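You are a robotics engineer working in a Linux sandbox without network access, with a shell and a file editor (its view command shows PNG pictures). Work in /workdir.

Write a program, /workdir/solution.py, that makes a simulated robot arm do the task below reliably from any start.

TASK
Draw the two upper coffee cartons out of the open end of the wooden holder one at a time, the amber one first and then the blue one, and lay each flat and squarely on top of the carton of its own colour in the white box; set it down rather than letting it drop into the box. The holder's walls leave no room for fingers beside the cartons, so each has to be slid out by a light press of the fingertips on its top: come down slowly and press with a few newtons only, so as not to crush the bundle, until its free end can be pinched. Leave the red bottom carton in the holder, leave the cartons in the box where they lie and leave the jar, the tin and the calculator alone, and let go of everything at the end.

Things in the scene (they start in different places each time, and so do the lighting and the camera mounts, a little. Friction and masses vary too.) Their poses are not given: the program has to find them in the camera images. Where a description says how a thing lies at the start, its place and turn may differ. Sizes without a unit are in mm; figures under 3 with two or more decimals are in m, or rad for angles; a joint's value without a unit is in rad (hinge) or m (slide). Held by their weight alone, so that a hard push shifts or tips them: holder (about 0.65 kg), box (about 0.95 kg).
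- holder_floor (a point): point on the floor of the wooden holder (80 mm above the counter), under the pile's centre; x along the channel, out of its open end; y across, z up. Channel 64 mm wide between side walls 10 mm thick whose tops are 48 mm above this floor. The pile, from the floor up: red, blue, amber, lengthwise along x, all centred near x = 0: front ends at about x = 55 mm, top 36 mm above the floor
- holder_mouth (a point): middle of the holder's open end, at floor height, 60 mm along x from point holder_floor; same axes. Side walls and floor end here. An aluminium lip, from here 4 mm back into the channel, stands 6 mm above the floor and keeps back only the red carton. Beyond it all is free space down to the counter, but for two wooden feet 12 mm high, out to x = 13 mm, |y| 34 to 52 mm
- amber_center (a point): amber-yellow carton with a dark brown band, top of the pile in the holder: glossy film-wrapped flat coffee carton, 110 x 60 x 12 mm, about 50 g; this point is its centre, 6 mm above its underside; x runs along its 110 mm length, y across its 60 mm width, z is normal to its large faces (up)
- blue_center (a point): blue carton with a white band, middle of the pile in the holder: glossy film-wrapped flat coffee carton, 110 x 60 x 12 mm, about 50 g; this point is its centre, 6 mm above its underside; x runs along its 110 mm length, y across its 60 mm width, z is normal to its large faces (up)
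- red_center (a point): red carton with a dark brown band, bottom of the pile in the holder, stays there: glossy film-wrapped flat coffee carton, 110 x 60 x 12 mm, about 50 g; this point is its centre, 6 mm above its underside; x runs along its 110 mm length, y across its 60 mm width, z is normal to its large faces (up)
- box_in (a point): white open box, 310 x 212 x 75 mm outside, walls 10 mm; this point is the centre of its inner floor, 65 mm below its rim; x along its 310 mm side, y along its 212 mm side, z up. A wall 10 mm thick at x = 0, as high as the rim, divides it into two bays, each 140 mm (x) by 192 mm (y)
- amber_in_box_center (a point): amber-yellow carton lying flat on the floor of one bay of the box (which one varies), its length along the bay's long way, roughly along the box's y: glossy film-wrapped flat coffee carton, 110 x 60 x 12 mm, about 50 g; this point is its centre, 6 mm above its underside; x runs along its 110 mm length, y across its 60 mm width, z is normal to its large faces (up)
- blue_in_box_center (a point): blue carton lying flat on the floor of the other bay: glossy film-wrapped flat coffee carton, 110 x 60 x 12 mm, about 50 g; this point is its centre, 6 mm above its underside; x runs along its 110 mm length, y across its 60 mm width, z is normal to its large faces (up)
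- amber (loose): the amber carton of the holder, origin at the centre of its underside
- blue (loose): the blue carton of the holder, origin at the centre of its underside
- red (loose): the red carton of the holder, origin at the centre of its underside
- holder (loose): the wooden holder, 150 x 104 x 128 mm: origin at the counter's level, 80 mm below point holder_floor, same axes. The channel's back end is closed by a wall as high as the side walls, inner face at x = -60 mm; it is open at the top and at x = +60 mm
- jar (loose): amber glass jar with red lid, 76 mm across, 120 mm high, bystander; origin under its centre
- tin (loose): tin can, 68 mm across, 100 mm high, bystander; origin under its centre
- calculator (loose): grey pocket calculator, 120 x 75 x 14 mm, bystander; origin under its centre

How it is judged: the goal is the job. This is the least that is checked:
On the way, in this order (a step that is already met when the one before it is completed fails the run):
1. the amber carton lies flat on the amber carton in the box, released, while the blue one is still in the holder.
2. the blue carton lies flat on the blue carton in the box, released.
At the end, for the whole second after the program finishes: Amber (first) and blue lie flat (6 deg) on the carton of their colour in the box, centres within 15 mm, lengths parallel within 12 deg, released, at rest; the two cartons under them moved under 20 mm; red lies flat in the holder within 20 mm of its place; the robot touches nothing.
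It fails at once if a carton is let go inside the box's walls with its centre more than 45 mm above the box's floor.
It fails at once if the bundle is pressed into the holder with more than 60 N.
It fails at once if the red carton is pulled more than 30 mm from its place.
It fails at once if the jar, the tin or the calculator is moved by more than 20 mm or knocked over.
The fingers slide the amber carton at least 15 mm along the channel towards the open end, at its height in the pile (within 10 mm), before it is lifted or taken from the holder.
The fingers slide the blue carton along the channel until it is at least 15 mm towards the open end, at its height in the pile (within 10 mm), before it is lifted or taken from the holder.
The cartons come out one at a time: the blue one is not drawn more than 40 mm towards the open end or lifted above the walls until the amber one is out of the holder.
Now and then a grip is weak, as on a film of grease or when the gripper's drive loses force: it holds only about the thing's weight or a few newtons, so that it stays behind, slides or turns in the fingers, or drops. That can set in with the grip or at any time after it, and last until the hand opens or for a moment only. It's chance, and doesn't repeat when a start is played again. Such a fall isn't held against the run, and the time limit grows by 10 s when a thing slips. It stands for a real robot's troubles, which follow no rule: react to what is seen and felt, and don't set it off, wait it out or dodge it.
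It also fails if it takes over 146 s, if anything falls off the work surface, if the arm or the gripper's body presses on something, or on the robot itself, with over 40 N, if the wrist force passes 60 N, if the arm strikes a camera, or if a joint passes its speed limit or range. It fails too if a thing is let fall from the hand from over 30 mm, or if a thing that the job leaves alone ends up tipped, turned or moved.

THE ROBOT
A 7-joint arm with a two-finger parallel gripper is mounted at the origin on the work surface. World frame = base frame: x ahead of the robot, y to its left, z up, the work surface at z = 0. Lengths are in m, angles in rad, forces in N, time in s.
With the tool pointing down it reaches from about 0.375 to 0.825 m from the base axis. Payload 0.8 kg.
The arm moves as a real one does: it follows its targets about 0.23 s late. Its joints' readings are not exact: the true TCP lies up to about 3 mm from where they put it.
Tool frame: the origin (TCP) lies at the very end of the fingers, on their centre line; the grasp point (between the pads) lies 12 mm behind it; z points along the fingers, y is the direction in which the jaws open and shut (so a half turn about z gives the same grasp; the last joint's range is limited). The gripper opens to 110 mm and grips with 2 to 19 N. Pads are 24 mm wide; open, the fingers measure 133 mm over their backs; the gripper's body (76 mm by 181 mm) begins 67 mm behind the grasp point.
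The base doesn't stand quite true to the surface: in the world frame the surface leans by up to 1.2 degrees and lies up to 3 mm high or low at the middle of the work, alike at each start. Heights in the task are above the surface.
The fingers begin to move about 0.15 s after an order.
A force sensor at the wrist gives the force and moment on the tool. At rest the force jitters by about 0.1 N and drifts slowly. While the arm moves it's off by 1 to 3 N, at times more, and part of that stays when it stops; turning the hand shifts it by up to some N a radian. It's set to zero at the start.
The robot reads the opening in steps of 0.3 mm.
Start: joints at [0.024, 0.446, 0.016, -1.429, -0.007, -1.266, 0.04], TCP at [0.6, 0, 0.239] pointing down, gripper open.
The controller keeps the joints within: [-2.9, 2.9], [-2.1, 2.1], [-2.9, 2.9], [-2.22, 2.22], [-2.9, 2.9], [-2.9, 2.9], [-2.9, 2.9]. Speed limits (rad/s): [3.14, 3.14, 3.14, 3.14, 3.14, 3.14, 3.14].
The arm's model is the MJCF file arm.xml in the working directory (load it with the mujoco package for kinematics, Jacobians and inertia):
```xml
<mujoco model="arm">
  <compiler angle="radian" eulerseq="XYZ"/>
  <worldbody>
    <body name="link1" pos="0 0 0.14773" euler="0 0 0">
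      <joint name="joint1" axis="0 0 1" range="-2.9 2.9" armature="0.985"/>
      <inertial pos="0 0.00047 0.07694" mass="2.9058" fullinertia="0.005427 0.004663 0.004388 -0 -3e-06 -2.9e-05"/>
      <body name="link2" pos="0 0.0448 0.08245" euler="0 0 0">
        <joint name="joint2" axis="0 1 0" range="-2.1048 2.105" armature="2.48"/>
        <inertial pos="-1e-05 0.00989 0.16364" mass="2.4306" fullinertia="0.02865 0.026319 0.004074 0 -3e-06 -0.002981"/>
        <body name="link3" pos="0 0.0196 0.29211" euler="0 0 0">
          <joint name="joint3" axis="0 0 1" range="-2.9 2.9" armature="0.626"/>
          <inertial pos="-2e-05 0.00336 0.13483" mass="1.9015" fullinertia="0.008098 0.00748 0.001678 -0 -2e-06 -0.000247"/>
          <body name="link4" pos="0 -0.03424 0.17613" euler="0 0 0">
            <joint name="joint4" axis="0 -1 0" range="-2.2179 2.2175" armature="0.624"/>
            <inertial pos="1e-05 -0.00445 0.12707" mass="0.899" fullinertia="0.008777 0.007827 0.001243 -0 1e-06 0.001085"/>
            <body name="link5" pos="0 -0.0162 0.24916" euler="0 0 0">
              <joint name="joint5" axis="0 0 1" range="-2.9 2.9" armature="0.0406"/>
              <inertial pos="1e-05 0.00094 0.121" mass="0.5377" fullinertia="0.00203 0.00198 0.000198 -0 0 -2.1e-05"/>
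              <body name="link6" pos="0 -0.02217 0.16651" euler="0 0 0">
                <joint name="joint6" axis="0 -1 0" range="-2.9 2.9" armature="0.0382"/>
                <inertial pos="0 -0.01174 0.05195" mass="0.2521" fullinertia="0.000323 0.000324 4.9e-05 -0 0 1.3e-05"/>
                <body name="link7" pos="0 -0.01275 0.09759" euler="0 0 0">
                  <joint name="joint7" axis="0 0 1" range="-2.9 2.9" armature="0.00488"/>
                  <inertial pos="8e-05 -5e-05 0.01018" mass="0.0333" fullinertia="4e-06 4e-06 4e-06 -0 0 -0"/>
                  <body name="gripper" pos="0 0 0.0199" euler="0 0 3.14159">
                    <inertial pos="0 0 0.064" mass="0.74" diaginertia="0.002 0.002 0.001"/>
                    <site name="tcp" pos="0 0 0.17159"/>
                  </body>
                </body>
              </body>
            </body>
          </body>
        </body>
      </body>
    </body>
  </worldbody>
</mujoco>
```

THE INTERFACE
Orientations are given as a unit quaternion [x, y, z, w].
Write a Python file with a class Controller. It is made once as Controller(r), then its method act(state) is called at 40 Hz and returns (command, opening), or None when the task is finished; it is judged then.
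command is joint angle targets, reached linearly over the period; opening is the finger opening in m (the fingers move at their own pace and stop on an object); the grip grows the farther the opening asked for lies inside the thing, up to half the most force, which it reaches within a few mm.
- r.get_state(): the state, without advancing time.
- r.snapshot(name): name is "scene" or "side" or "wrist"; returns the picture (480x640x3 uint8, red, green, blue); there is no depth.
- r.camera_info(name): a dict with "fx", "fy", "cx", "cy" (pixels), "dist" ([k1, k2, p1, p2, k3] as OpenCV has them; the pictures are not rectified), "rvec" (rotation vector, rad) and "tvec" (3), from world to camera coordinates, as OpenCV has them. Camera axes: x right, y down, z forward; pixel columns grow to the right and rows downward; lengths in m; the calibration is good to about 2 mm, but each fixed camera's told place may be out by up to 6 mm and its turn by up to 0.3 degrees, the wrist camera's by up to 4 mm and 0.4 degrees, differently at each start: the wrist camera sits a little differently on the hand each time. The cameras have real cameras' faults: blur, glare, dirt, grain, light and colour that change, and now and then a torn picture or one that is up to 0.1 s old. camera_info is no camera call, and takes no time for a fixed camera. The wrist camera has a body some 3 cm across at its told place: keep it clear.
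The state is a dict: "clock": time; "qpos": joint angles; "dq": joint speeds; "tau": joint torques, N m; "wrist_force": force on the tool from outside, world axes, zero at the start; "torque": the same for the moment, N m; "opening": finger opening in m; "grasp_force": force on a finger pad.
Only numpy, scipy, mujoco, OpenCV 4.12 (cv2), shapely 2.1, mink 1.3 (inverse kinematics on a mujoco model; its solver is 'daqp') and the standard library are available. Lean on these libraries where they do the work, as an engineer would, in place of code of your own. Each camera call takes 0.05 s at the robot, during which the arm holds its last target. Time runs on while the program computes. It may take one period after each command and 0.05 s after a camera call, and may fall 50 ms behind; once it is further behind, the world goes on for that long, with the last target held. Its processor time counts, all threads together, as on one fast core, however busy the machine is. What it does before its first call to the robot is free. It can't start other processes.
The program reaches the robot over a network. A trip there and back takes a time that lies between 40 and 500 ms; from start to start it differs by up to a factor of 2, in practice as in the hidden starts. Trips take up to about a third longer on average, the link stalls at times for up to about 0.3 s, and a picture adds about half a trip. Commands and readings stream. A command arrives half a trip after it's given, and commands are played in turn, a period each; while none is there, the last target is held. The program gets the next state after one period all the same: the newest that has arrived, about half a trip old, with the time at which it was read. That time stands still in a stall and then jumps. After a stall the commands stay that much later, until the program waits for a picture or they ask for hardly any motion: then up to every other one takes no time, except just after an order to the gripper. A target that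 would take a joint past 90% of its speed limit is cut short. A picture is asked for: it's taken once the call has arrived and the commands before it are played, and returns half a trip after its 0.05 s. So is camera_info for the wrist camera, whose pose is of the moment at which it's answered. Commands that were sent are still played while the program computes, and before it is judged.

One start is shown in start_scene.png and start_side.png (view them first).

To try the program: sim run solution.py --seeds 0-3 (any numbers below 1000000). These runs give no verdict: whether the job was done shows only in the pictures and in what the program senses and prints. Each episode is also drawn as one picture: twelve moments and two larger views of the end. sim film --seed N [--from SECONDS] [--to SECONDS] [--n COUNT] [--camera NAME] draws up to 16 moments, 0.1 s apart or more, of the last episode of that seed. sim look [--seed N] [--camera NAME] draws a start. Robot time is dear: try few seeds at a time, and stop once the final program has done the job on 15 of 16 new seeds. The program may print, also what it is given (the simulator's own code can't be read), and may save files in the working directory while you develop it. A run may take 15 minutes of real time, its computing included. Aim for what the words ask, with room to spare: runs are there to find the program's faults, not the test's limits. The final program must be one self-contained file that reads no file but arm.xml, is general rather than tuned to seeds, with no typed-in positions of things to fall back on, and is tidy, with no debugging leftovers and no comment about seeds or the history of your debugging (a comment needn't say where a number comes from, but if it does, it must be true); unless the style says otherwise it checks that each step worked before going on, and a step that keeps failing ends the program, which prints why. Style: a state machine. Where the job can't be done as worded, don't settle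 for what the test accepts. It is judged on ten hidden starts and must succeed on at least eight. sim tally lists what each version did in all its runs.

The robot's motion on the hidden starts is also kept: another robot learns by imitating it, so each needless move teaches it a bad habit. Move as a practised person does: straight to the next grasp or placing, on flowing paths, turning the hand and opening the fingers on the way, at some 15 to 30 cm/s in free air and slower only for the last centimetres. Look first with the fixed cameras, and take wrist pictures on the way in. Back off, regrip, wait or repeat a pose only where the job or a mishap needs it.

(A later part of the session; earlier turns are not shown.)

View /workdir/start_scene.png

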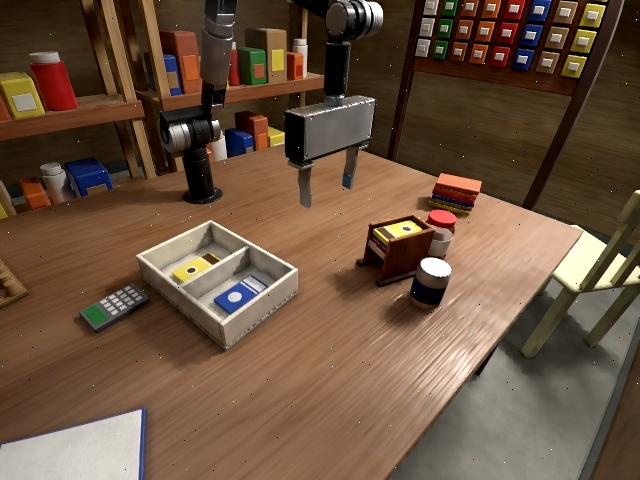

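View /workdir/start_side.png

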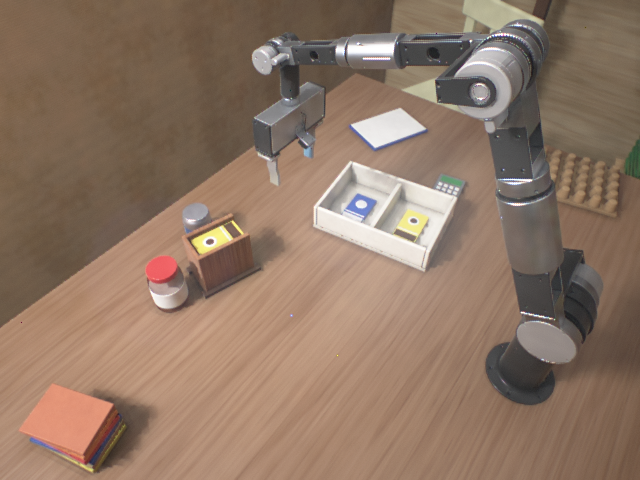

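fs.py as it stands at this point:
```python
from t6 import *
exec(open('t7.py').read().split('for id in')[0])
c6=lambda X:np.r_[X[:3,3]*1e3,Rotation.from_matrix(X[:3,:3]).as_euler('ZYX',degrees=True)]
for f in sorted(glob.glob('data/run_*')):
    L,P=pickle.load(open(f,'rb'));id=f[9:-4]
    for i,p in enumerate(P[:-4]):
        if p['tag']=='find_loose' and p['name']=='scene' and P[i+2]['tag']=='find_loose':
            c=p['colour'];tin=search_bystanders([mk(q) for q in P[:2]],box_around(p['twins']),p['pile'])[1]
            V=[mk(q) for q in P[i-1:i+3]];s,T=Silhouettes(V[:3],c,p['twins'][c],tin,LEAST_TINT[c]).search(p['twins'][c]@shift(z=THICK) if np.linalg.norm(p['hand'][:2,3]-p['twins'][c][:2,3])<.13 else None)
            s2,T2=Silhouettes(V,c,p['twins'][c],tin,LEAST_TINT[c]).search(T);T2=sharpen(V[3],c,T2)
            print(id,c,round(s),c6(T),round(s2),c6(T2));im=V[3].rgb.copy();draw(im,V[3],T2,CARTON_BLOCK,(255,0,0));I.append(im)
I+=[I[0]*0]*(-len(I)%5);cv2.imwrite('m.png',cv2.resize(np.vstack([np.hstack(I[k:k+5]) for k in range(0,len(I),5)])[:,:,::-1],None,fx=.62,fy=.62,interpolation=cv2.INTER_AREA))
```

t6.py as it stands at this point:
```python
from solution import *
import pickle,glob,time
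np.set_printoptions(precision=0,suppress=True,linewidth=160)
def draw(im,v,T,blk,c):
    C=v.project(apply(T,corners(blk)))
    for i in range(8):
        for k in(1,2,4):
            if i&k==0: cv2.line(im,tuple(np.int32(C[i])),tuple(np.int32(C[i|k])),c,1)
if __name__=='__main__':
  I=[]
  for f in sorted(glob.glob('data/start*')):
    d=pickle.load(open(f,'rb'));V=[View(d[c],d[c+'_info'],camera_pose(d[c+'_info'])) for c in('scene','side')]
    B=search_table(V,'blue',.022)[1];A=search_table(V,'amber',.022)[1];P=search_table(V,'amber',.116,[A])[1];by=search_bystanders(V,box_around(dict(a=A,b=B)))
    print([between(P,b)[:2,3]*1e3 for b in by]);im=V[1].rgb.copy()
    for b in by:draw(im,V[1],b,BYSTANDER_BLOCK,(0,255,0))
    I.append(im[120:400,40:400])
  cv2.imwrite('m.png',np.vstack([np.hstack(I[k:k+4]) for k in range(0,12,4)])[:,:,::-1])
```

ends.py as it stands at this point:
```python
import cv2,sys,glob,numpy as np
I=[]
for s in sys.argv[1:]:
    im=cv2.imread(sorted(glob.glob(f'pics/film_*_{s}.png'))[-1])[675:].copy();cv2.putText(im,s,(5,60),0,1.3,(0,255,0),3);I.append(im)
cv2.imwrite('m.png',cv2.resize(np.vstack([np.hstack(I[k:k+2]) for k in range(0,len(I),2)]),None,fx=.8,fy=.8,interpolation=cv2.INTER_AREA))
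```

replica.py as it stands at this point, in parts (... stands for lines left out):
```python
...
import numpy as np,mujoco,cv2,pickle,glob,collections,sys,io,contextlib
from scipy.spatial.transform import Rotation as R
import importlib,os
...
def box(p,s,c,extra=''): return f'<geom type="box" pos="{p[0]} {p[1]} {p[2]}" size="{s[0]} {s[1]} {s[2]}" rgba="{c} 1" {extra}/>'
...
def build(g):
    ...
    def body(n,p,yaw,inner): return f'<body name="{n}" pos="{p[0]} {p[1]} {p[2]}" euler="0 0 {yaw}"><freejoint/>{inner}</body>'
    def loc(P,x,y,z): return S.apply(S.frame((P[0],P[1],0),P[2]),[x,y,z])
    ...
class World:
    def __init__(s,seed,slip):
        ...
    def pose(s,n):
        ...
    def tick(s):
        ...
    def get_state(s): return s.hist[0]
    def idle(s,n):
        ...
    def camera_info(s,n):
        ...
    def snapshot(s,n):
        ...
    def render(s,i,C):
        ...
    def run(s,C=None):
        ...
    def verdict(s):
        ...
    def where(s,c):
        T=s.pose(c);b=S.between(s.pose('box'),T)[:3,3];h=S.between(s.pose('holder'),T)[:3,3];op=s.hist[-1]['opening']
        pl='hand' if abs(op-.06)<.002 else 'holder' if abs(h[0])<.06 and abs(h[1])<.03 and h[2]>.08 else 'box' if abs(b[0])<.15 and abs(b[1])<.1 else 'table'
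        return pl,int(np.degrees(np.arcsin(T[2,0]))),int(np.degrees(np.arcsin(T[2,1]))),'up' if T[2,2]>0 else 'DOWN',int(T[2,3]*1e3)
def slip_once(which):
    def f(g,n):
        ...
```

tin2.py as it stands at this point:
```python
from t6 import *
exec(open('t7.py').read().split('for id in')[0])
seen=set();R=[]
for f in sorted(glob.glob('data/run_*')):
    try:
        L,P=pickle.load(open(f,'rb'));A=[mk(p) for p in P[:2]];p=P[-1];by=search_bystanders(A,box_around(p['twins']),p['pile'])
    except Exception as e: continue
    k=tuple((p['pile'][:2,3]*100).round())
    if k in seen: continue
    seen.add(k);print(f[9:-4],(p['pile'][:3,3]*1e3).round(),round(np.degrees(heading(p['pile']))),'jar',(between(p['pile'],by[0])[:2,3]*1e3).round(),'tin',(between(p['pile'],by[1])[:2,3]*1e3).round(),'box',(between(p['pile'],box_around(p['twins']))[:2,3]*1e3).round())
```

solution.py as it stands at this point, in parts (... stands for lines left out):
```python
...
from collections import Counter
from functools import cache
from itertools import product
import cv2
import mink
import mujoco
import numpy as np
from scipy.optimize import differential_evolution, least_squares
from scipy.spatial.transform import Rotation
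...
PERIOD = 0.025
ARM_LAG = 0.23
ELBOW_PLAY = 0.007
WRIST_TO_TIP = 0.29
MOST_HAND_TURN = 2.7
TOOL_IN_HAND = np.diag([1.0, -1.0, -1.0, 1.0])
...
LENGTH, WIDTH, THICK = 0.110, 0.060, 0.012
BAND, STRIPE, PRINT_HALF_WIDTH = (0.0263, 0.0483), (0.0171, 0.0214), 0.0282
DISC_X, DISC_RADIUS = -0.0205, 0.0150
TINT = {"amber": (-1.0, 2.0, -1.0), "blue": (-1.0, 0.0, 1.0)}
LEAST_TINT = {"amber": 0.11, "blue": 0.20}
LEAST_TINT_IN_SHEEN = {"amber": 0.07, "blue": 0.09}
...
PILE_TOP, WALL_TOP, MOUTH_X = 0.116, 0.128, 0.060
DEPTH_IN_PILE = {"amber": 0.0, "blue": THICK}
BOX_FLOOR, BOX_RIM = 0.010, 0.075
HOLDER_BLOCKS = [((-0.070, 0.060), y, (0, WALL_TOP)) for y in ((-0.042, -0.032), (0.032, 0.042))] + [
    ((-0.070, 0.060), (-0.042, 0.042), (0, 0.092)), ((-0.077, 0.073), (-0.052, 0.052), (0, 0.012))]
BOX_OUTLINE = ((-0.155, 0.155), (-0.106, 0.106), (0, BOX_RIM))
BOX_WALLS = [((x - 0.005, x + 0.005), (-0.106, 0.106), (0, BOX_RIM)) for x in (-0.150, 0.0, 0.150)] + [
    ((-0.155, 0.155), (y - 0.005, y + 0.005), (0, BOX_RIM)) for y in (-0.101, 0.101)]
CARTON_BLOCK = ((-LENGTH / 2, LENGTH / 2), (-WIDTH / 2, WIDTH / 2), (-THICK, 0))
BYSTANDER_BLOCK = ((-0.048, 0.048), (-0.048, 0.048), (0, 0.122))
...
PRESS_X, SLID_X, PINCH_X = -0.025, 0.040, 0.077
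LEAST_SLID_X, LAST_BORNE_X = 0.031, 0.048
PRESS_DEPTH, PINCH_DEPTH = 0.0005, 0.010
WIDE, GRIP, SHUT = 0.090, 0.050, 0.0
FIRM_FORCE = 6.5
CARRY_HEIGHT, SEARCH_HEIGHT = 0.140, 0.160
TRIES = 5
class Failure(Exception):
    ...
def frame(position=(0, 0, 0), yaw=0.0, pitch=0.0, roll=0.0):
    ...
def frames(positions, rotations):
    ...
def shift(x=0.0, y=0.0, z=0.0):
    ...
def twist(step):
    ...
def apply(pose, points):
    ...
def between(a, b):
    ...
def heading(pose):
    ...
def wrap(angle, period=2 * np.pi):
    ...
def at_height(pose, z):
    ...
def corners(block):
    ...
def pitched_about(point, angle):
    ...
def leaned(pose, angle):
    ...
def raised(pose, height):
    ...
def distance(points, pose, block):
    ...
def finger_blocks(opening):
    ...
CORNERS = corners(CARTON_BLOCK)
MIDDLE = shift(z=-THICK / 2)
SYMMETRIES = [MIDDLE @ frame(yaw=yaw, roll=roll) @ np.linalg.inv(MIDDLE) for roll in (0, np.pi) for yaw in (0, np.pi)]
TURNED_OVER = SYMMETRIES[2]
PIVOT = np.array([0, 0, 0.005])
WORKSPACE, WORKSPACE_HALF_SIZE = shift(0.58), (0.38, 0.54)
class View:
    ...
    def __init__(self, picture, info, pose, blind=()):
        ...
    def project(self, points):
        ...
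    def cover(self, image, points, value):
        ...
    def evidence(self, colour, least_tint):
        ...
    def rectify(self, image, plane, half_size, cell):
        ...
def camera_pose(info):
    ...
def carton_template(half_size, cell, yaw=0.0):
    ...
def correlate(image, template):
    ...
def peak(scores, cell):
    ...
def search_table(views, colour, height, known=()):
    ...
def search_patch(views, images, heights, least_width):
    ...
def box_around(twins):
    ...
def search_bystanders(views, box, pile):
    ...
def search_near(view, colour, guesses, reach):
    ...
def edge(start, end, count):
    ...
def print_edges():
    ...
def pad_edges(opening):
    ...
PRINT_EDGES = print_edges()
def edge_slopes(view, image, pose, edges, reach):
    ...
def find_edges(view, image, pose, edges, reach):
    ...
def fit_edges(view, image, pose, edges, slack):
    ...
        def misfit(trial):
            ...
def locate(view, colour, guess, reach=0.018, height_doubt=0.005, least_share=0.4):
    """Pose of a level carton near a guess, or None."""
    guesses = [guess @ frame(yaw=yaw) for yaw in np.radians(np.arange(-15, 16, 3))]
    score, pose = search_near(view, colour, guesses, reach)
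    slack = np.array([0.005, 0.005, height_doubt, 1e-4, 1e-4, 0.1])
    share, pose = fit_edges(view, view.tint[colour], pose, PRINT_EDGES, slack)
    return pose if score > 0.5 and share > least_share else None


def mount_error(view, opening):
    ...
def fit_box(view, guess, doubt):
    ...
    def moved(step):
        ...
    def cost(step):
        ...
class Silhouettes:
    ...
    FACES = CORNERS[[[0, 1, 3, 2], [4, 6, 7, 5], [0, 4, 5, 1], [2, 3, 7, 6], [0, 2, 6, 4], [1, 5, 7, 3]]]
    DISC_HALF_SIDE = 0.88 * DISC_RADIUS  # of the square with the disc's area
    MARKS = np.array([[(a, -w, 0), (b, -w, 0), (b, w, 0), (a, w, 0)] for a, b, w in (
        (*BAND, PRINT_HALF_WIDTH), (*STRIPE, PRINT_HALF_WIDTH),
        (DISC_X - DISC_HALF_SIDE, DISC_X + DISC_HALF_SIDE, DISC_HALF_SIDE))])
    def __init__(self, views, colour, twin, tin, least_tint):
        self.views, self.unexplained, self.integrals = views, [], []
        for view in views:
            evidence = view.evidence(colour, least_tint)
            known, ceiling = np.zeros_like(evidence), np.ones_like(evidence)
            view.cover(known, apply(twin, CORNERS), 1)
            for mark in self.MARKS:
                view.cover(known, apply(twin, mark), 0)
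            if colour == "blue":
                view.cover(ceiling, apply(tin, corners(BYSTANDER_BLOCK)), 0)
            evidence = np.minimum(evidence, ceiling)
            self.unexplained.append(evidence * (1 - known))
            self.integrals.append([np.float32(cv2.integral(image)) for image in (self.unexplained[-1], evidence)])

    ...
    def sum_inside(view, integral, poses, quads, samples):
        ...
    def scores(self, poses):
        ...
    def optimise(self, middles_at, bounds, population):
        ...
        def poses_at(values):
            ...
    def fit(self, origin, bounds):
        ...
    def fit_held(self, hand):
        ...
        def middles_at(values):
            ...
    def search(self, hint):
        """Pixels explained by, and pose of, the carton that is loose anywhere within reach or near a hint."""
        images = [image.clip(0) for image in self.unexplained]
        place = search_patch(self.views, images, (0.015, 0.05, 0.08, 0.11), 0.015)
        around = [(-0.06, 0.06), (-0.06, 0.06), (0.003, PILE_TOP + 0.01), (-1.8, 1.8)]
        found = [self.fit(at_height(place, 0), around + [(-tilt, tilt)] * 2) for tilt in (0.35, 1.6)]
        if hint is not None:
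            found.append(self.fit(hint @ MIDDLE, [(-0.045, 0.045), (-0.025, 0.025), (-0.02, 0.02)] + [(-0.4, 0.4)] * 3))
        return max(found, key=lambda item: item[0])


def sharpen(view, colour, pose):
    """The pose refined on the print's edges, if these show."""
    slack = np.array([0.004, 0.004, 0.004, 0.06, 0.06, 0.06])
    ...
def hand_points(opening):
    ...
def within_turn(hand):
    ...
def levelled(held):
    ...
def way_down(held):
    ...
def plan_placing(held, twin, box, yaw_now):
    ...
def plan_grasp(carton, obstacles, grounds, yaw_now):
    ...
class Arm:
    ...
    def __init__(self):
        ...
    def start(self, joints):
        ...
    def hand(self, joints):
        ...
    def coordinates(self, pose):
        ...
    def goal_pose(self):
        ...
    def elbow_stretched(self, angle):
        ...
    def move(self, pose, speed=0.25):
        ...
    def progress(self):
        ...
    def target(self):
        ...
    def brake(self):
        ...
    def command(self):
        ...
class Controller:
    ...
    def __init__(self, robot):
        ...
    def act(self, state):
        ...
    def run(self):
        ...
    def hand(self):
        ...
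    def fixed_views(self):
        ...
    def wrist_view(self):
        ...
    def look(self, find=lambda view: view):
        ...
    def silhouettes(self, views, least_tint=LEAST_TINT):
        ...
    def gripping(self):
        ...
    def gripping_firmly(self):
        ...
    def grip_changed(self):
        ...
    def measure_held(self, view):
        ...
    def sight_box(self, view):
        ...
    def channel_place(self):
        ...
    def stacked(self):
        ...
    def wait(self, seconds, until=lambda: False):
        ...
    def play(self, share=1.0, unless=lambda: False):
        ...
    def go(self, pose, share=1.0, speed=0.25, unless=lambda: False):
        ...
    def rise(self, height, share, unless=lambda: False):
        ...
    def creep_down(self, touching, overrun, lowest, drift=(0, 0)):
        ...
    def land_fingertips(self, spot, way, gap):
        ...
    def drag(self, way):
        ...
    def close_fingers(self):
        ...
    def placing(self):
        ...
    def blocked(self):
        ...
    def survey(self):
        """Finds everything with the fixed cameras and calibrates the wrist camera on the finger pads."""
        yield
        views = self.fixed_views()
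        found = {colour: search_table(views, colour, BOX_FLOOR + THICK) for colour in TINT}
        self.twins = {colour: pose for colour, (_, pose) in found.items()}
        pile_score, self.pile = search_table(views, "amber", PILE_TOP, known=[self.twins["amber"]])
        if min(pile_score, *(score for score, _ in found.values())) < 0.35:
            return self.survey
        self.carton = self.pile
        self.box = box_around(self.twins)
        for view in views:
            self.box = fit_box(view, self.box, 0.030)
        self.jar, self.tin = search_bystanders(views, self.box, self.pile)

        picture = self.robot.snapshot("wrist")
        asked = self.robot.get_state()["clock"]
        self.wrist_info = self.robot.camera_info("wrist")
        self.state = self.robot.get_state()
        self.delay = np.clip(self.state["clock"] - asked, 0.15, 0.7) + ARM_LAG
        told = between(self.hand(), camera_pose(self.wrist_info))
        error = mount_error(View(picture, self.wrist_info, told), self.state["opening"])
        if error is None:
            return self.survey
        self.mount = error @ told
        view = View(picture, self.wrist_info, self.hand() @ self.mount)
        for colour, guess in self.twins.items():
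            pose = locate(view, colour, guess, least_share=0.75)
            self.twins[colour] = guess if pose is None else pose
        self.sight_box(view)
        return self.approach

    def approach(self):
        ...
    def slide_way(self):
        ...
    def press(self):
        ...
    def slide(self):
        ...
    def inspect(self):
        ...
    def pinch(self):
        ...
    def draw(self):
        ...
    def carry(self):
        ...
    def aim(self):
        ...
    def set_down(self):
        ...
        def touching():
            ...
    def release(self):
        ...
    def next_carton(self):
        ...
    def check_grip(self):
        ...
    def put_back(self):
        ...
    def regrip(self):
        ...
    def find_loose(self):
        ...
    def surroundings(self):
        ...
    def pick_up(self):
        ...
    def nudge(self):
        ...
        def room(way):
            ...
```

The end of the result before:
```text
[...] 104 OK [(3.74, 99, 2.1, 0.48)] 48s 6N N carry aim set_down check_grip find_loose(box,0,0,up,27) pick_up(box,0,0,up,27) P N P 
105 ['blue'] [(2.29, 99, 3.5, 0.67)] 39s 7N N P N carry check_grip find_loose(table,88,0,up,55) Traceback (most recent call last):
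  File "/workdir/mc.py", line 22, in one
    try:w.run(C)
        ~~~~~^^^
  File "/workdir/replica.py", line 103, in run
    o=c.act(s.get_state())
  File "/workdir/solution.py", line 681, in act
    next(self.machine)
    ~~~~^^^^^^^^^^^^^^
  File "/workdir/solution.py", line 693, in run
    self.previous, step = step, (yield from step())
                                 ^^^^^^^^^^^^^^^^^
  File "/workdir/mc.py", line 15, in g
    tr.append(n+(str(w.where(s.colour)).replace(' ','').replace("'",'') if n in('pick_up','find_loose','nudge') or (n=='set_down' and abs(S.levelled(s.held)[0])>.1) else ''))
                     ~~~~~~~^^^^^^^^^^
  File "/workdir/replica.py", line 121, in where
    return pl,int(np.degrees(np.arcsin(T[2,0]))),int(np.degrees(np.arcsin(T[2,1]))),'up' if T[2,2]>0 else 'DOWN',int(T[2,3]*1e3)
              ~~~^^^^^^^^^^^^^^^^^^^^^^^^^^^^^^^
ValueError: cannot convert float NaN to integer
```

```bash
cd /workdir && python - <<'E'
s=open('solution.py').read()
def r(a,b):
    global s
    assert s.count(a)==1,a
    s=s.replace(a,b)
r("self.views, self.unexplained, self.integrals = views, [], []","self.views, self.twin, self.unexplained, self.integrals = views, twin, [], []")
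r('''(-0.02, 0.02)] + [(-0.4, 0.4)] * 3))
        return max(found, key=lambda item: item[0])
''','''(-0.02, 0.02)] + [(-0.4, 0.4)] * 3))
        return max(((0 if self.is_twin(pose) else score, pose) for score, pose in found), key=lambda item: item[0])

    def is_twin(self, pose):
        x, y, z = between(self.twin, pose @ MIDDLE)[:3, 3]
        return np.hypot(x, y) < WIDTH / 2 and z < 0
''')
open('solution.py','w').write(s)
E
awk 'length>120' solution.py; sed -i 's/np.arcsin(T\[2,0\])/np.arcsin(T[2,0].clip(-1,1))/' replica.py; OMP_NUM_THREADS=1 python fs.py
export OMP_NUM_THREADS=1 OPENBLAS_NUM_THREADS=1 MALLOC_TRIM_THRESHOLD_=2000000000 MALLOC_MMAP_THRESHOLD_=2000000000; python mc.py 5,0,24,39,90,98,101,104,105,18,26,27 2>&1 | cut -c1-250
```

```text
18946222_13 amber 5604 [ 483. -183.   30.   56.    6.  176.] 10768 [ 484. -183.   32.   54.    7.  174.]
18946222_13 amber 6163 [ 482. -184.   33.   54.    3.  179.] 11517 [ 483. -182.   30.   54.    3.  179.]
18946222_13 amber 6141 [ 482. -184.   32.   54.    2.  179.] 11574 [ 483. -182.   29.   55.    2.  180.]
18946222_13 amber 6159 [ 482. -185.   32.   54.    2.  179.] 11655 [ 483. -182.   28.   55.    2. -180.]
18946222_57 amber 6375 [ 570.   99.   14. -116.   -1.   -4.] 13423 [ 567.   98.   12. -115.   -0.   -3.]
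18946222_57 blue 8636 [538.  84.   1.  49.   2. 178.] 16448 [538.  84.  -0.  49.   2. 178.]
18946223_14 amber 0 [426. -76.  24.  83.   3.   4.] 3908 [576.  56.  48. -96. -47.   1.]
18946223_14 amber 1452 [546.  67.  29. 161.  21.  40.] 6766 [575.  55.  51. -94. -47.  -2.]
18946223_14 amber 3749 [569.  55.  43. -98. -47.   4.] 9367 [576.  55.  49. -95. -47.  -0.]
18946223_14 amber 806 [ 557.   65.   20. -161.   61. -128.] 3903 [573.  53.  45. -94. -47.  -2.]
18946226_63 amber 8336 [664. -95.  38. -83.   0.   3.] 17107 [664. -94.  38. -83.   0.   2.]
19212356_18 amber 1677 [ 507.   -2.   -2.   82.   26. -175.] 10113 [ 501.    8.    7.   93.    7. -169.]
19212356_18 amber 9582 [ 499.    8.    6.   91.    2. -179.] 18704 [498.   9.   6.  90.   2. 178.]
19212356_18 blue 606 [592.   3.   9.  87.  16.   2.] 6277 [589. -36.  16. -92.  -1.  -2.]
19212357_59 amber 831 [625.  86.  92. 105. -77. -46.] 11814 [ 611.   50.   95. -109.    6.    3.]
19212357_59 blue 6015 [566. -65.  35. -93.   0.  -1.] 13097 [566. -65.  37. -93.  -0.  -1.]
19319183_18 amber 3446 [ 612.  120.   14. -103.   -1.    2.] 10497 [ 611.  122.   14. -103.    2.    0.]
19319183_18 blue 3162 [ 611.  150.    9. -103.   -3.   -2.] 8972 [ 609.  149.   14. -104.   -3.    1.]
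19319186_16 amber 845 [417. -10.  11. 154.  13. -10.] 5375 [ 432.  -36.   18. -111.    0.    3.]
19319186_16 blue 2550 [450. -11.  12. -99.  -1.  -2.] 7549 [449. -12.  17. -98.  -1.  -1.]
5 OK [(2.56, 99, 4.2, 0.88)] 54s 6N N P N carry aim set_down check_grip find_loose(box,0,0,up,27) pick_up(box,0,0,up,27) P 
0 OK [(1.65, 99, 2.2, 1.11)] 61s 6N N carry check_grip carry aim set_down(hand,84,0,DOWN,147) release find_loose(box,0,0,up,27) pick_up(box,0,0,up,27) P N P 
24 OK [(2.54, 99, 4.6, 1.41)] 50s 6N N carry aim set_down(hand,69,0,up,99) release find_loose(box,0,0,up,27) pick_up(box,0,0,up,27) P N P 
39 OK [(2.55, 99, 4.0, 1.43)] 48s 5N N P N carry aim set_down(hand,72,0,up,98) release find_loose(box,0,0,up,27) 
90 OK [(3.36, 99, 4.3, 0.24)] 55s 6N N carry aim set_down check_grip find_loose(box,0,0,up,27) pick_up(box,0,0,up,27) P N P 
98 OK [(2.97, 99, 2.3, 0.14)] 49s 6N N carry aim set_down check_grip find_loose(box,0,0,up,27) pick_up(box,0,0,up,27) P N P 
101 OK [(3.66, 99, 2.7, 0.21)] 49s 6N N P N carry aim set_down check_grip find_loose(box,0,0,up,27) pick_up(box,0,0,up,27) P 
104 OK [(3.74, 99, 2.1, 0.48)] 48s 6N N carry aim set_down check_grip find_loose(box,0,0,up,27) pick_up(box,0,0,up,27) P N P 
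105 OK [(2.29, 99, 3.5, 0.67)] 54s 18N N P N carry check_grip find_loose(table,88,0,up,55) pick_up(table,90,0,DOWN,54) carry aim set_down(hand,89,0,DOWN,149) release 
18 OK [(4.02, 99, 2.3, 0.46)] 54s 6N N carry aim set_down check_grip find_loose(box,0,0,up,27) pick_up(box,0,0,up,27) P N P 
26 OK [(3.12, 99, 4.1, 0.16)] 53s 6N N carry aim set_down check_grip find_loose(box,0,0,up,27) pick_up(box,0,0,up,27) P N P 
27 OK [(2.45, 99, 3.3, 0.16)] 45s 6N N P N carry aim find_loose(box,0,0,up,27) pick_up(box,0,0,up,27) P
```

```bash
cd /workdir && cat > mg.py <<'E'
from t6 import *
exec(open('t7.py').read().split('for id in')[0])
R={}
def loc(view,colour,guess,reach,hd):
    guesses=[guess@frame(yaw=y) for y in np.radians(np.arange(-15,16,3))];score,pose=search_near(view,colour,guesses,reach)
    share,pose=fit_edges(view,view.tint[colour],pose,PRINT_EDGES,np.array([.005,.005,hd,1e-4,1e-4,.1]));return round(score,2),round(float(share),2)
for f in sorted(glob.glob('data/run_*')):
    id=f[9:-4]
    if id<'18946':continue
    L,P=pickle.load(open(f,'rb'))
    V=[mk(p) for p in P[:2]];tw={c:search_table(V,c,.022) for c in TINT};R.setdefault('survey',[]).append((round(min(tw['amber'][0],tw['blue'][0]),2),round(search_table(V,'amber',PILE_TOP,[tw['amber'][1]])[0],2),id))
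    p=P[2];told=between(p['hand'],camera_pose(P[3]['info']));v=View(p['im'],P[3]['info'],told);e=pad_edges(p['st']['opening']);im=v.tint['blue'];sp=np.arange(-.007,.0075,.001)
    rough=max((shift(x,y) for x in sp for y in sp),key=lambda T:edge_slopes(v,im,T,e,0)[2].clip(-6,6).sum());R.setdefault('mount',[]).append((round(float(fit_edges(v,im,rough,e,np.array([.003]*3+[1e-5]*3))[0]),2),0,id))
    for i,p in enumerate(P):
        if p['name']!='wrist' or p['mount'] is None:continue
        c=p['colour'];v=mk(p)
        if p['tag']=='approach':r=loc(v,c,p['carton'],.025,.005)
        elif p['tag']=='inspect':r=loc(v,c,p['pile']@shift(.03,0,-DEPTH_IN_PILE[c]),.03,1e-4)
        elif p['tag']=='aim':r=loc(v,c,p['twins'][c],.018,.005)
        elif p['tag']=='release':r=loc(v,c,at_height(p['hand']@levelled(p['held'])[1],p['twins'][c][2,3]+THICK),.018,.005)
        else:continue
        R.setdefault(p['tag'],[]).append((*r,id+c))
for k,v in R.items():print(k,len(v),sorted(v)[:4],'|',sorted(v,key=lambda x:x[1])[:4])
E
OMP_NUM_THREADS=1 python mg.py
```

```text
survey 20 [(0.76, 0.68, '18946226_63'), (0.79, 0.81, '19319186_16'), (0.8, 0.78, '18946223_14'), (0.8, 0.78, '19212357_59')] | [(0.83, 0.44, '21152423_7'), (0.76, 0.68, '18946226_63'), (0.85, 0.72, '21030483_57'), (0.85, 0.72, '21152442_72')]
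mount 20 [(0.66, 0, '19883534_73'), (0.72, 0, '21152421_31'), (0.78, 0, '21030516_25'), (0.81, 0, '19319183_18')] | [(0.84, 0, '18946222_13'), (0.95, 0, '18946222_57'), (0.86, 0, '18946223_14'), (0.86, 0, '18946226_63')]
approach 37 [(0.76, 0.82, '21152421_31amber'), (0.8, 0.89, '19319183_18amber'), (0.8, 1.0, '19883534_25blue'), (0.8, 1.0, '21746375_70amber')] | [(0.76, 0.82, '21152421_31amber'), (0.85, 0.86, '19883791_24amber'), (0.85, 0.88, '18946222_13amber'), (0.85, 0.89, '18946222_57amber')]
inspect 40 [(0.63, 0.59, '21746375_70amber'), (0.69, 0.68, '19319183_18amber'), (0.78, 1.0, '19319183_18blue'), (0.82, 0.86, '19883608_0amber')] | [(0.63, 0.59, '21746375_70amber'), (0.69, 0.68, '19319183_18amber'), (0.82, 0.86, '19883608_0amber'), (0.88, 0.88, '18946223_14amber')]
aim 41 [(0.18, 0.31, '18946226_63amber'), (0.37, 0.23, '19212357_59blue'), (0.41, 0.29, '18946222_13amber'), (0.71, 0.76, '19212357_59amber')] | [(0.37, 0.23, '19212357_59blue'), (0.41, 0.29, '18946222_13amber'), (0.18, 0.31, '18946226_63amber'), (0.71, 0.76, '19212357_59amber')]
release 35 [(0.27, 0.06, '18946222_57blue'), (0.28, 0.06, '18946222_57blue'), (0.69, 0.59, '19212356_18amber'), (0.8, 0.97, '19212357_59amber')] | [(0.28, 0.06, '18946222_57blue'), (0.27, 0.06, '18946222_57blue'), (0.69, 0.59, '19212356_18amber'), (0.8, 0.97, '19212357_59amber')]
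```

```bash
cd /workdir && python - <<'E'
s=open('solution.py').read()
def r(a,b):
    global s
    assert s.count(a)==1,a
    s=s.replace(a,b)
r("found.values())) < 0.35:","found.values())) < 0.3:")
r("return pose if score > 0.5 and share","return pose if score > 0.4 and share")
r('''        if error is None:
            return self.survey
        self.mount = error @ told
''','''        if error is None and self.visits[self.colour, "survey"] < 3:
            return self.survey
        self.mount = told if error is None else error @ told
''')
open('solution.py','w').write(s)
E
sim run solution.py --seeds 5007,6001,6002,6003,6004 | tee f3.txt; python ends.py 5007 6001 6002 6003 6004 6004
```

View /workdir/m.png

```text
seed 5007: ran (44.08 s, 1.21 s of it while the program computed)
  peaks (forces smoothed over 0.04 s; joint_speed as a share of its limit): {'wrist_N': 12.12, 'joint_speed': 0.68}
  printed:
    Both cartons are stacked in the box.
seed 6001: ran (41.53 s, 1.16 s of it while the program computed)
  peaks (forces smoothed over 0.04 s; joint_speed as a share of its limit): {'wrist_N': 9.18, 'joint_speed': 0.69}
  printed:
    Both cartons are stacked in the box.
seed 6002: ran (38.78 s, 1.15 s of it while the program computed)
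  peaks (forces smoothed over 0.04 s; joint_speed as a share of its limit): {'wrist_N': 8.63, 'joint_speed': 0.73}
  printed:
    Both cartons are stacked in the box.
seed 6003: ran (41.08 s, 1.09 s of it while the program computed)
  peaks (forces smoothed over 0.04 s; joint_speed as a share of its limit): {'wrist_N': 10.23, 'joint_speed': 0.7}
  printed:
    Both cartons are stacked in the box.
seed 6004: ran (43.48 s, 1.06 s of it while the program computed)
  peaks (forces smoothed over 0.04 s; joint_speed as a share of its limit): {'wrist_N': 8.94, 'joint_speed': 0.72}
  printed:
    Both cartons are stacked in the box.
seed 5007 drawn, picture: /workdir/pics/film_57_5007.png
seed 6001 drawn, picture: /workdir/pics/film_57_6001.png
seed 6002 drawn, picture: /workdir/pics/film_57_6002.png
seed 6003 drawn, picture: /workdir/pics/film_57_6003.png
seed 6004 drawn, picture: /workdir/pics/film_57_6004.png
5 run
```

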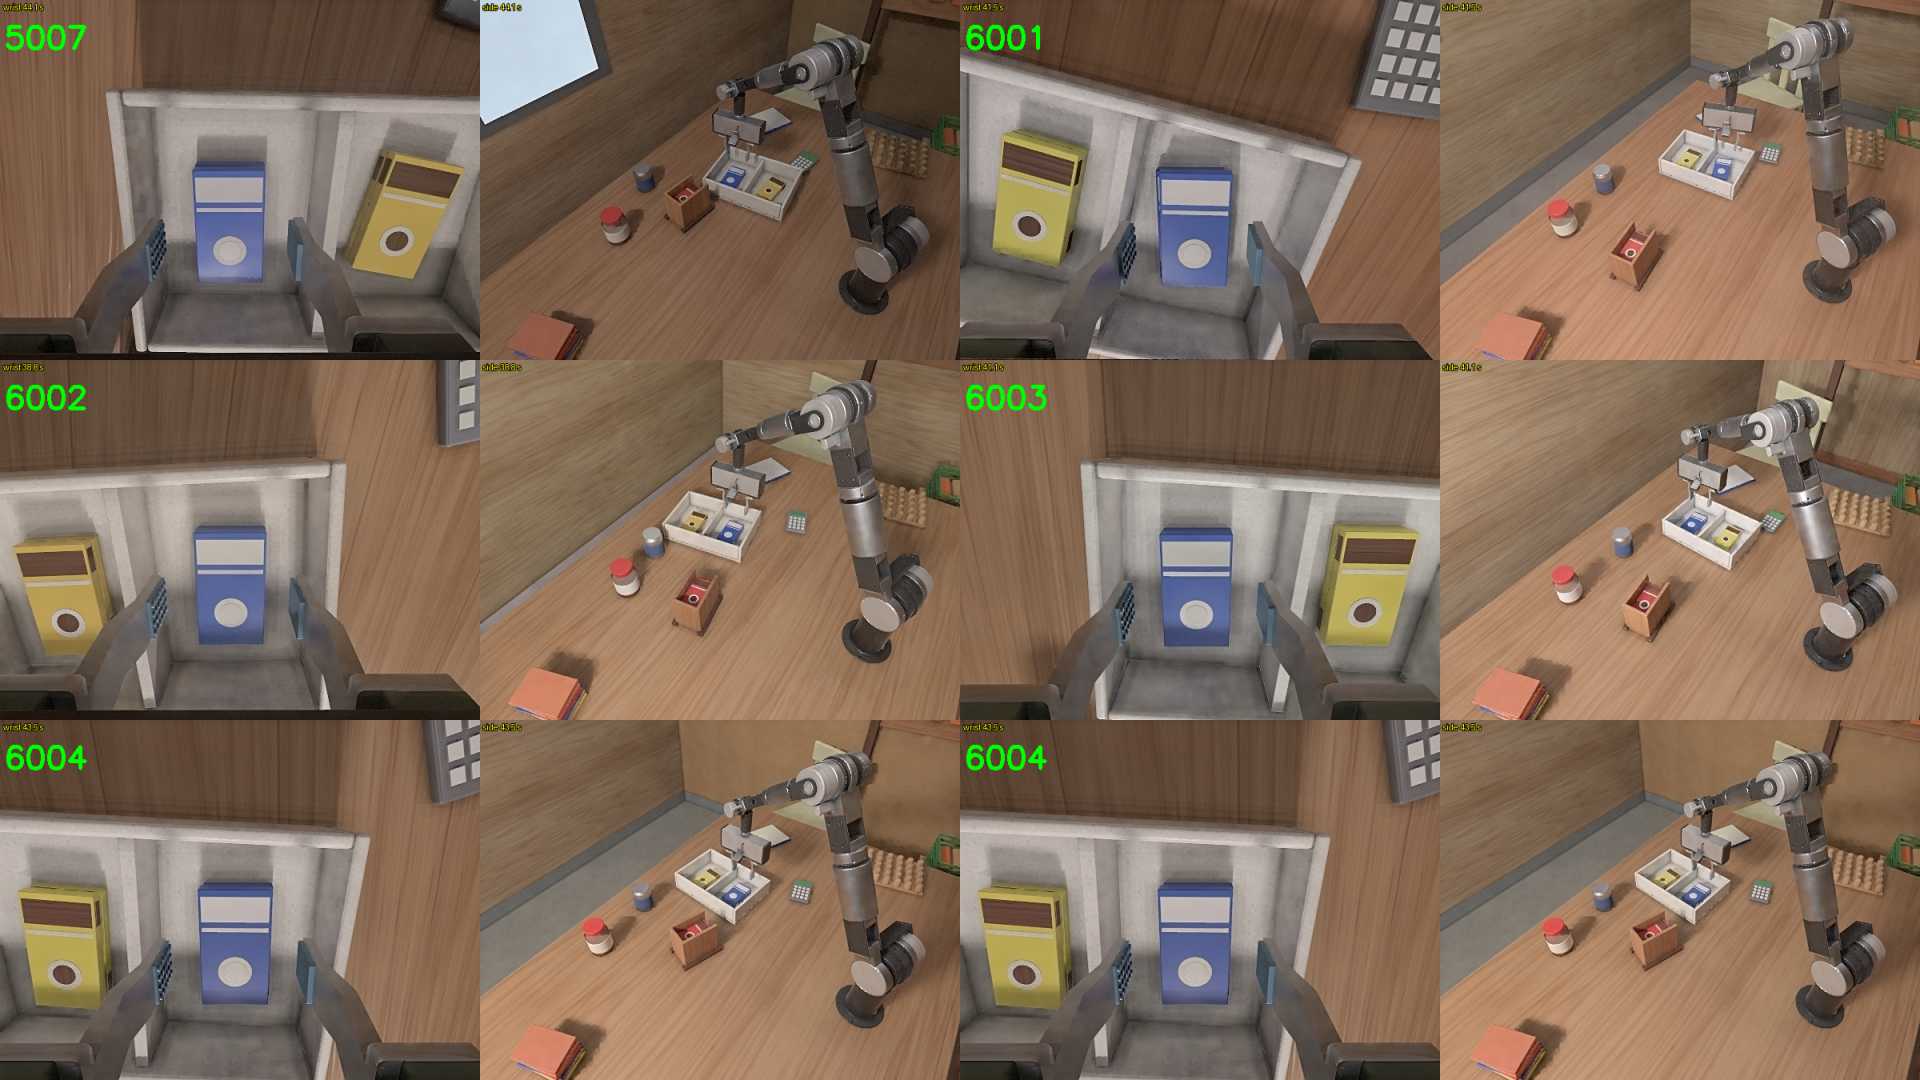

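```bash
cd /workdir && sim run solution.py --seeds 6005-6010 | tee f4.txt | grep -v drawn; python ends.py 6005 6006 6007 6008 6009 6010; sim tally | tail -1
```

View /workdir/m.png

```text
seed 6005: ran (39.36 s, 1.09 s of it while the program computed)
  peaks (forces smoothed over 0.04 s; joint_speed as a share of its limit): {'wrist_N': 9.86, 'joint_speed': 0.8}
  printed:
    Both cartons are stacked in the box.
seed 6006: ran (42.54 s, 1.27 s of it while the program computed)
  peaks (forces smoothed over 0.04 s; joint_speed as a share of its limit): {'wrist_N': 8.0, 'joint_speed': 0.81}
  printed:
    Both cartons are stacked in the box.
seed 6007: ran (43.18 s, 1.16 s of it while the program computed)
  peaks (forces smoothed over 0.04 s; joint_speed as a share of its limit): {'wrist_N': 11.74, 'joint_speed': 0.71}
  printed:
    Both cartons are stacked in the box.
seed 6008: ran (38.56 s, 1.32 s of it while the program computed)
  peaks (forces smoothed over 0.04 s; joint_speed as a share of its limit): {'wrist_N': 8.68, 'joint_speed': 0.73}
  printed:
    Both cartons are stacked in the box.
seed 6009: ran (44.21 s, 1.11 s of it while the program computed)
  peaks (forces smoothed over 0.04 s; joint_speed as a share of its limit): {'wrist_N': 9.61, 'joint_speed': 0.77}
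  printed:
    Both cartons are stacked in the box.
seed 6010: ran (40.59 s, 0.82 s of it while the program computed)
  peaks (forces smoothed over 0.04 s; joint_speed as a share of its limit): {'wrist_N': 10.19, 'joint_speed': 0.72}
  printed:
    Both cartons are stacked in the box.
6 run
version 13, solution.py as it stands: 11 runs, on seeds 5007,6001-6010; peak wrist force 12 N, highest fall 0 mm, largest shift of a thing to be left alone 1 mm
```

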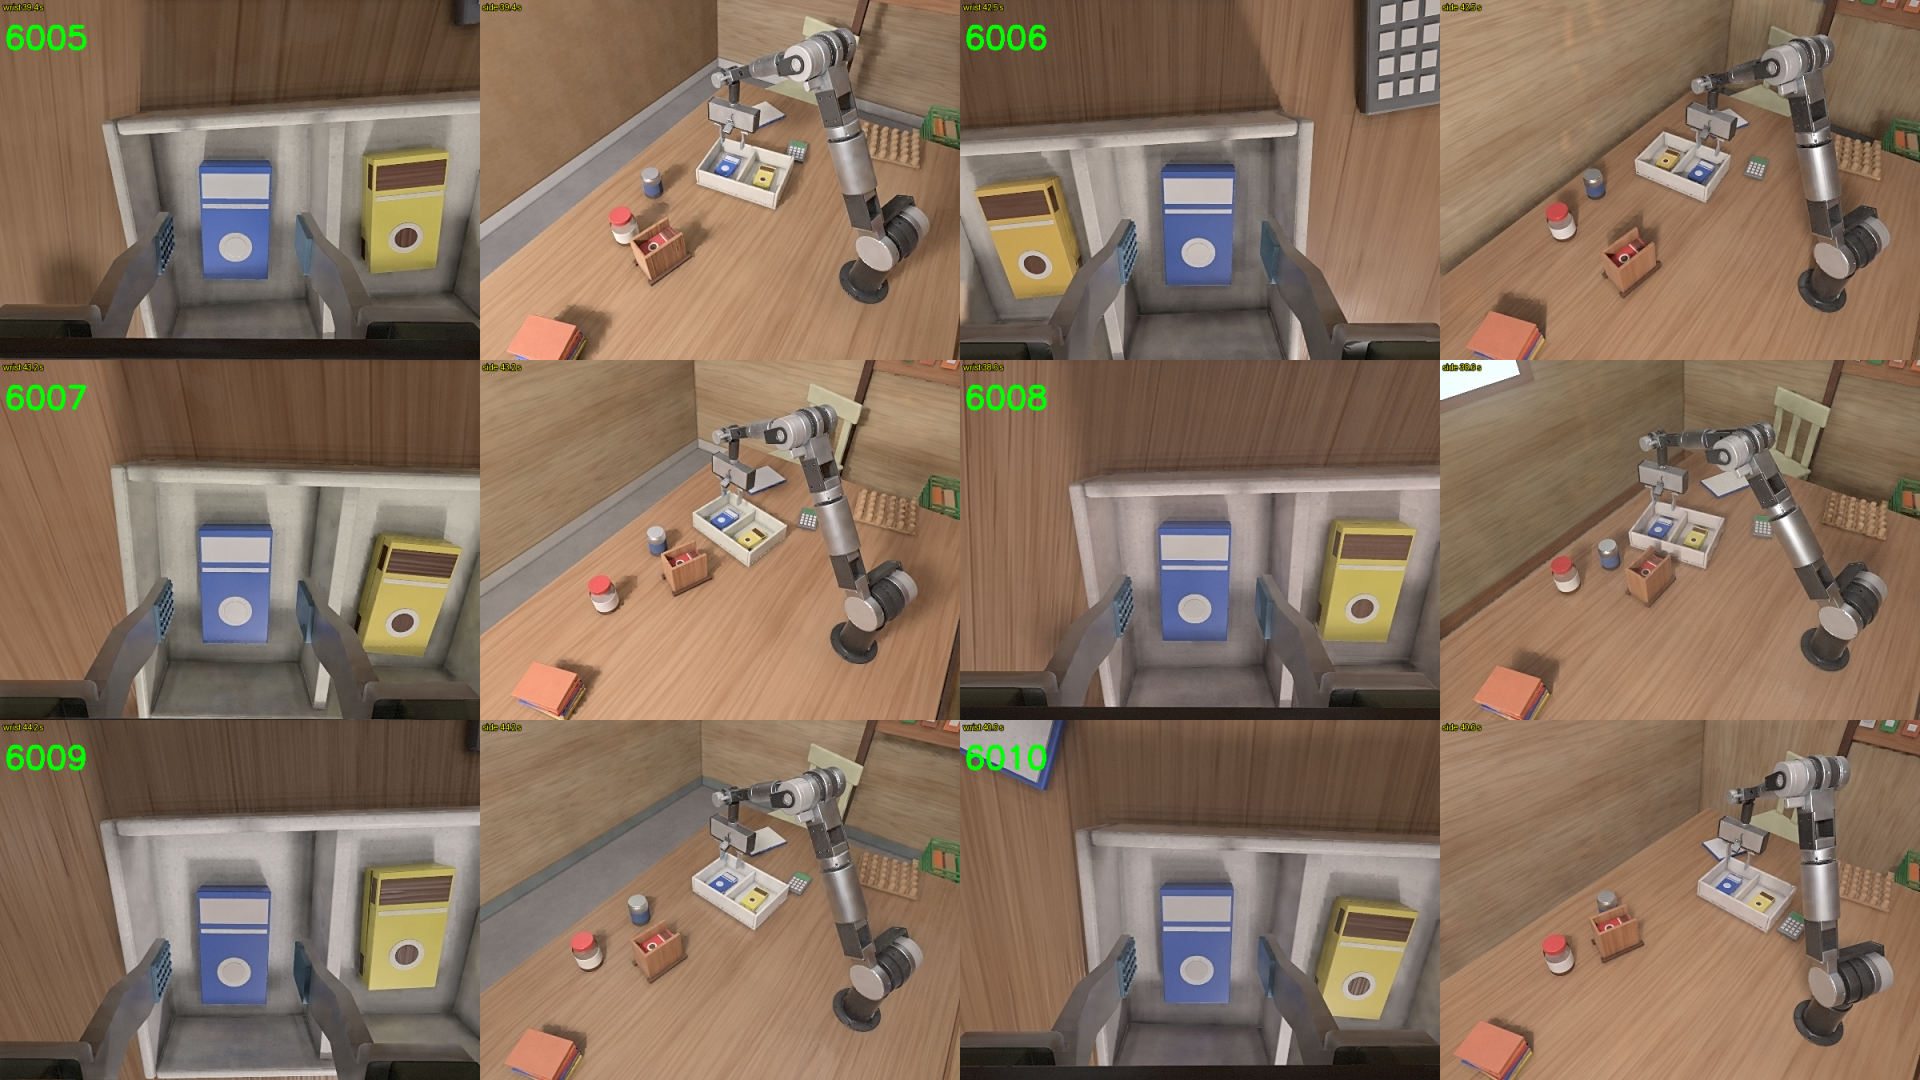

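```bash
cd /workdir && sim run solution.py --seeds 6011-6016 | tee f5.txt | grep -v drawn; python ends.py 6011 6012 6013 6014 6015 6016; sim tally
```

View /workdir/m.png

```text
seed 6011: ran (45.48 s, 0.92 s of it while the program computed)
  peaks (forces smoothed over 0.04 s; joint_speed as a share of its limit): {'wrist_N': 10.23, 'joint_speed': 0.78}
  printed:
    Both cartons are stacked in the box.
seed 6012: ran (38.73 s, 1.02 s of it while the program computed)
  peaks (forces smoothed over 0.04 s; joint_speed as a share of its limit): {'wrist_N': 9.0, 'joint_speed': 0.79}
  printed:
    Both cartons are stacked in the box.
seed 6013: ran (40.12 s, 0.81 s of it while the program computed)
  peaks (forces smoothed over 0.04 s; joint_speed as a share of its limit): {'wrist_N': 7.89, 'joint_speed': 0.78}
  printed:
    Both cartons are stacked in the box.
seed 6014: ran (6.66 s, 0.71 s of it while the program computed)
  peaks (forces smoothed over 0.04 s; joint_speed as a share of its limit): {'wrist_N': 0.54, 'joint_speed': 0.45}
  printed:
    Stopped at the amber carton: it is not to be seen in the holder.
seed 6015: ran (38.6 s, 0.97 s of it while the program computed)
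  peaks (forces smoothed over 0.04 s; joint_speed as a share of its limit): {'wrist_N': 10.37, 'joint_speed': 0.78}
  printed:
    Both cartons are stacked in the box.
seed 6016: ran (41.11 s, 0.83 s of it while the program computed)
  peaks (forces smoothed over 0.04 s; joint_speed as a share of its limit): {'wrist_N': 9.96, 'joint_speed': 0.64}
  printed:
    Both cartons are stacked in the box.
6 run
versions 1-1: 12 runs
version 2, exp1.py: 2 runs, on seeds 4-5; peak wrist force 18 N, highest fall 0 mm, largest shift of a thing to be left alone 15 mm
version 3, dev.py: 4 runs, on seeds 0-3; peak wrist force 16 N, highest fall 0 mm, largest shift of a thing to be left alone 1 mm
version 4, dev.py: 4 runs, on seeds 6-9; peak wrist force 11 N, highest fall 27 mm, largest shift of a thing to be left alone 1 mm
version 5, dev.py: 2 runs, on seeds 10-11; peak wrist force 6 N, highest fall 67 mm, largest shift of a thing to be left alone 3 mm
version 6, dev.py: 4 runs, on seeds 20-23; peak wrist force 20 N, highest fall 47 mm, largest shift of a thing to be left alone 2 mm
version 7, dev.py: 4 runs, on seeds 20-21,24-25; peak wrist force 13 N, highest fall 93 mm, largest shift of a thing to be left alone 2 mm
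version 8, dev.py: 4 runs, on seeds 20,108,111,114; peak wrist force 13 N, highest fall 0 mm, largest shift of a thing to be left alone 0 mm
version 9, dev.py: 4 runs, on seeds 103,106,108,121; peak wrist force 11 N, highest fall 0 mm, largest shift of a thing to be left alone 1 mm
version 10, dev.py: 3 runs, on seeds 103,122,900001; peak wrist force 12 N, highest fall 0 mm, largest shift of a thing to be left alone 1 mm
version 11, solution.py: 8 runs, on seeds 5001-5008; peak wrist force 13 N, highest fall 0 mm, largest shift of a thing to be left alone 0 mm
version 12, dev.py: 1 runs, on seeds 5007; peak wrist force 6 N, highest fall 0 mm, largest shift of a thing to be left alone 0 mm
version 13, solution.py as it stands: 17 runs, on seeds 5007,6001-6016; peak wrist force 12 N, highest fall 0 mm, largest shift of a thing to be left alone 1 mm
```

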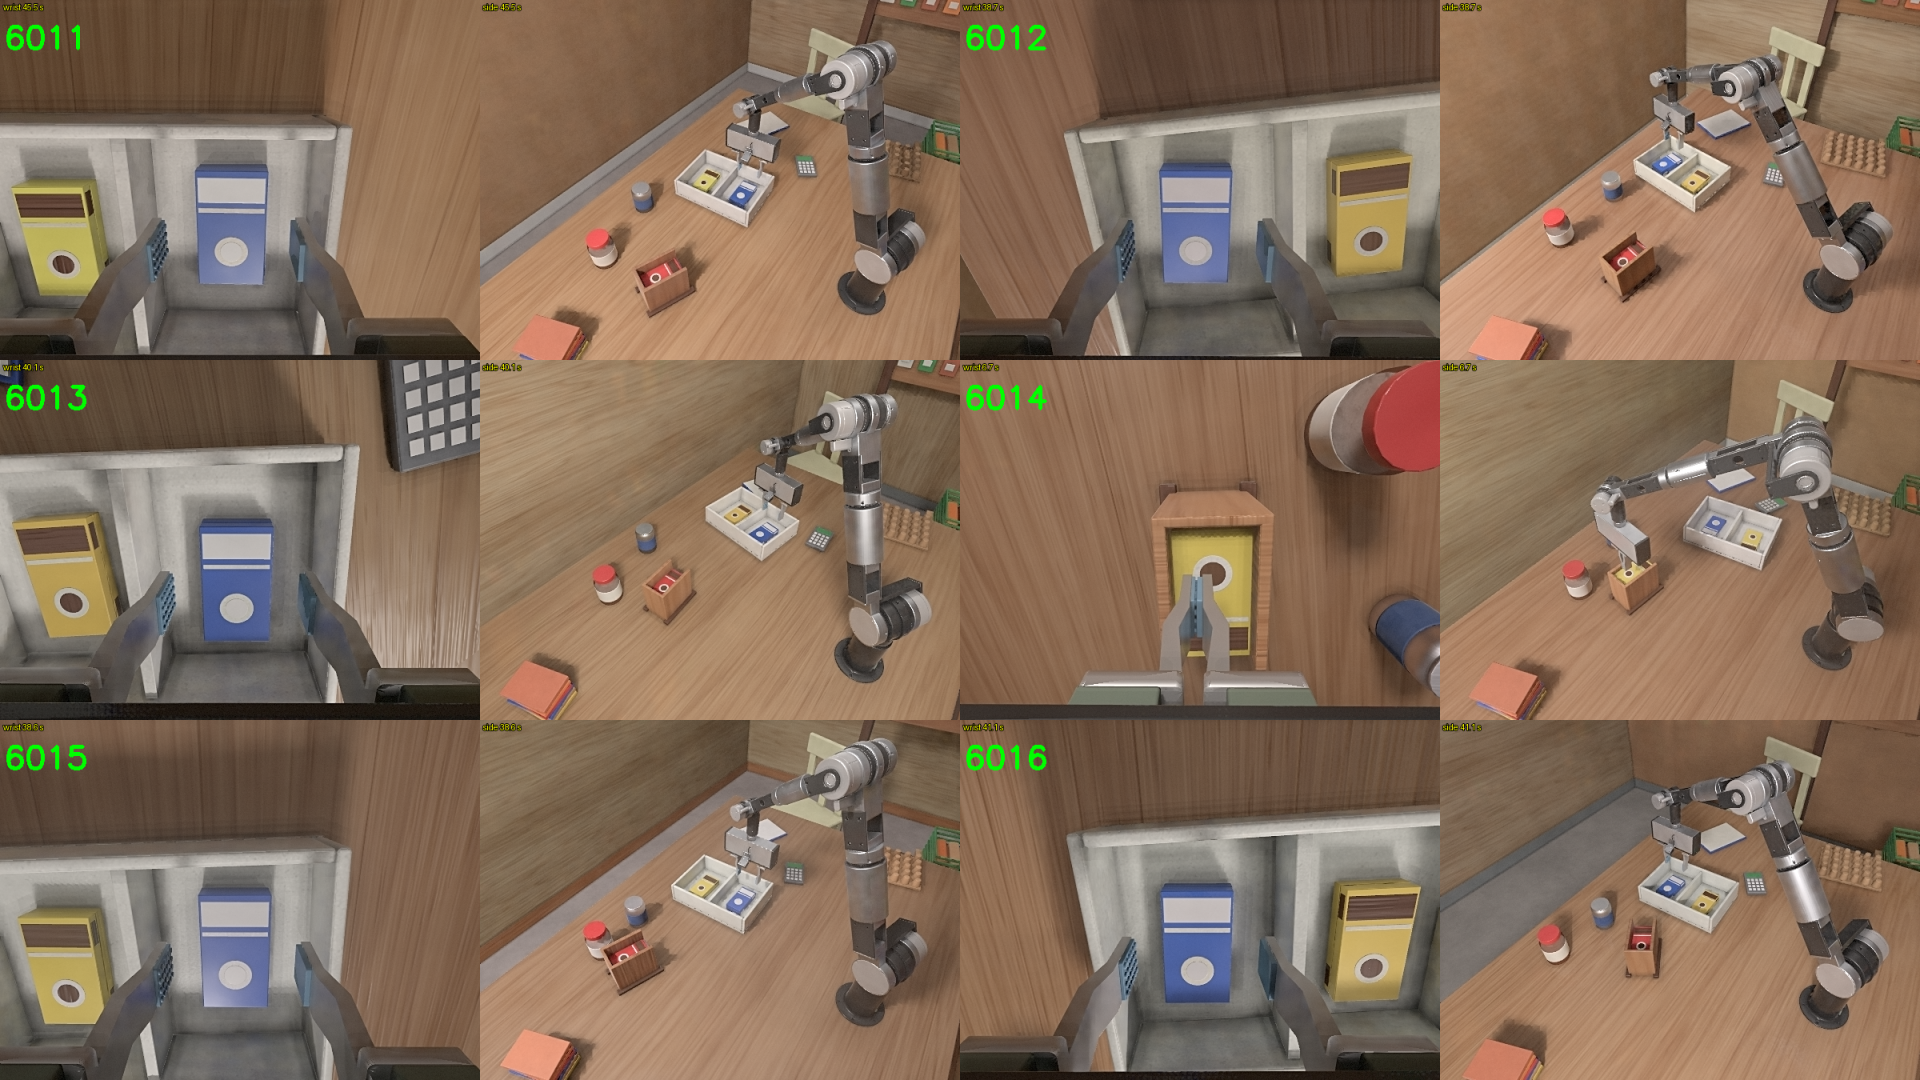

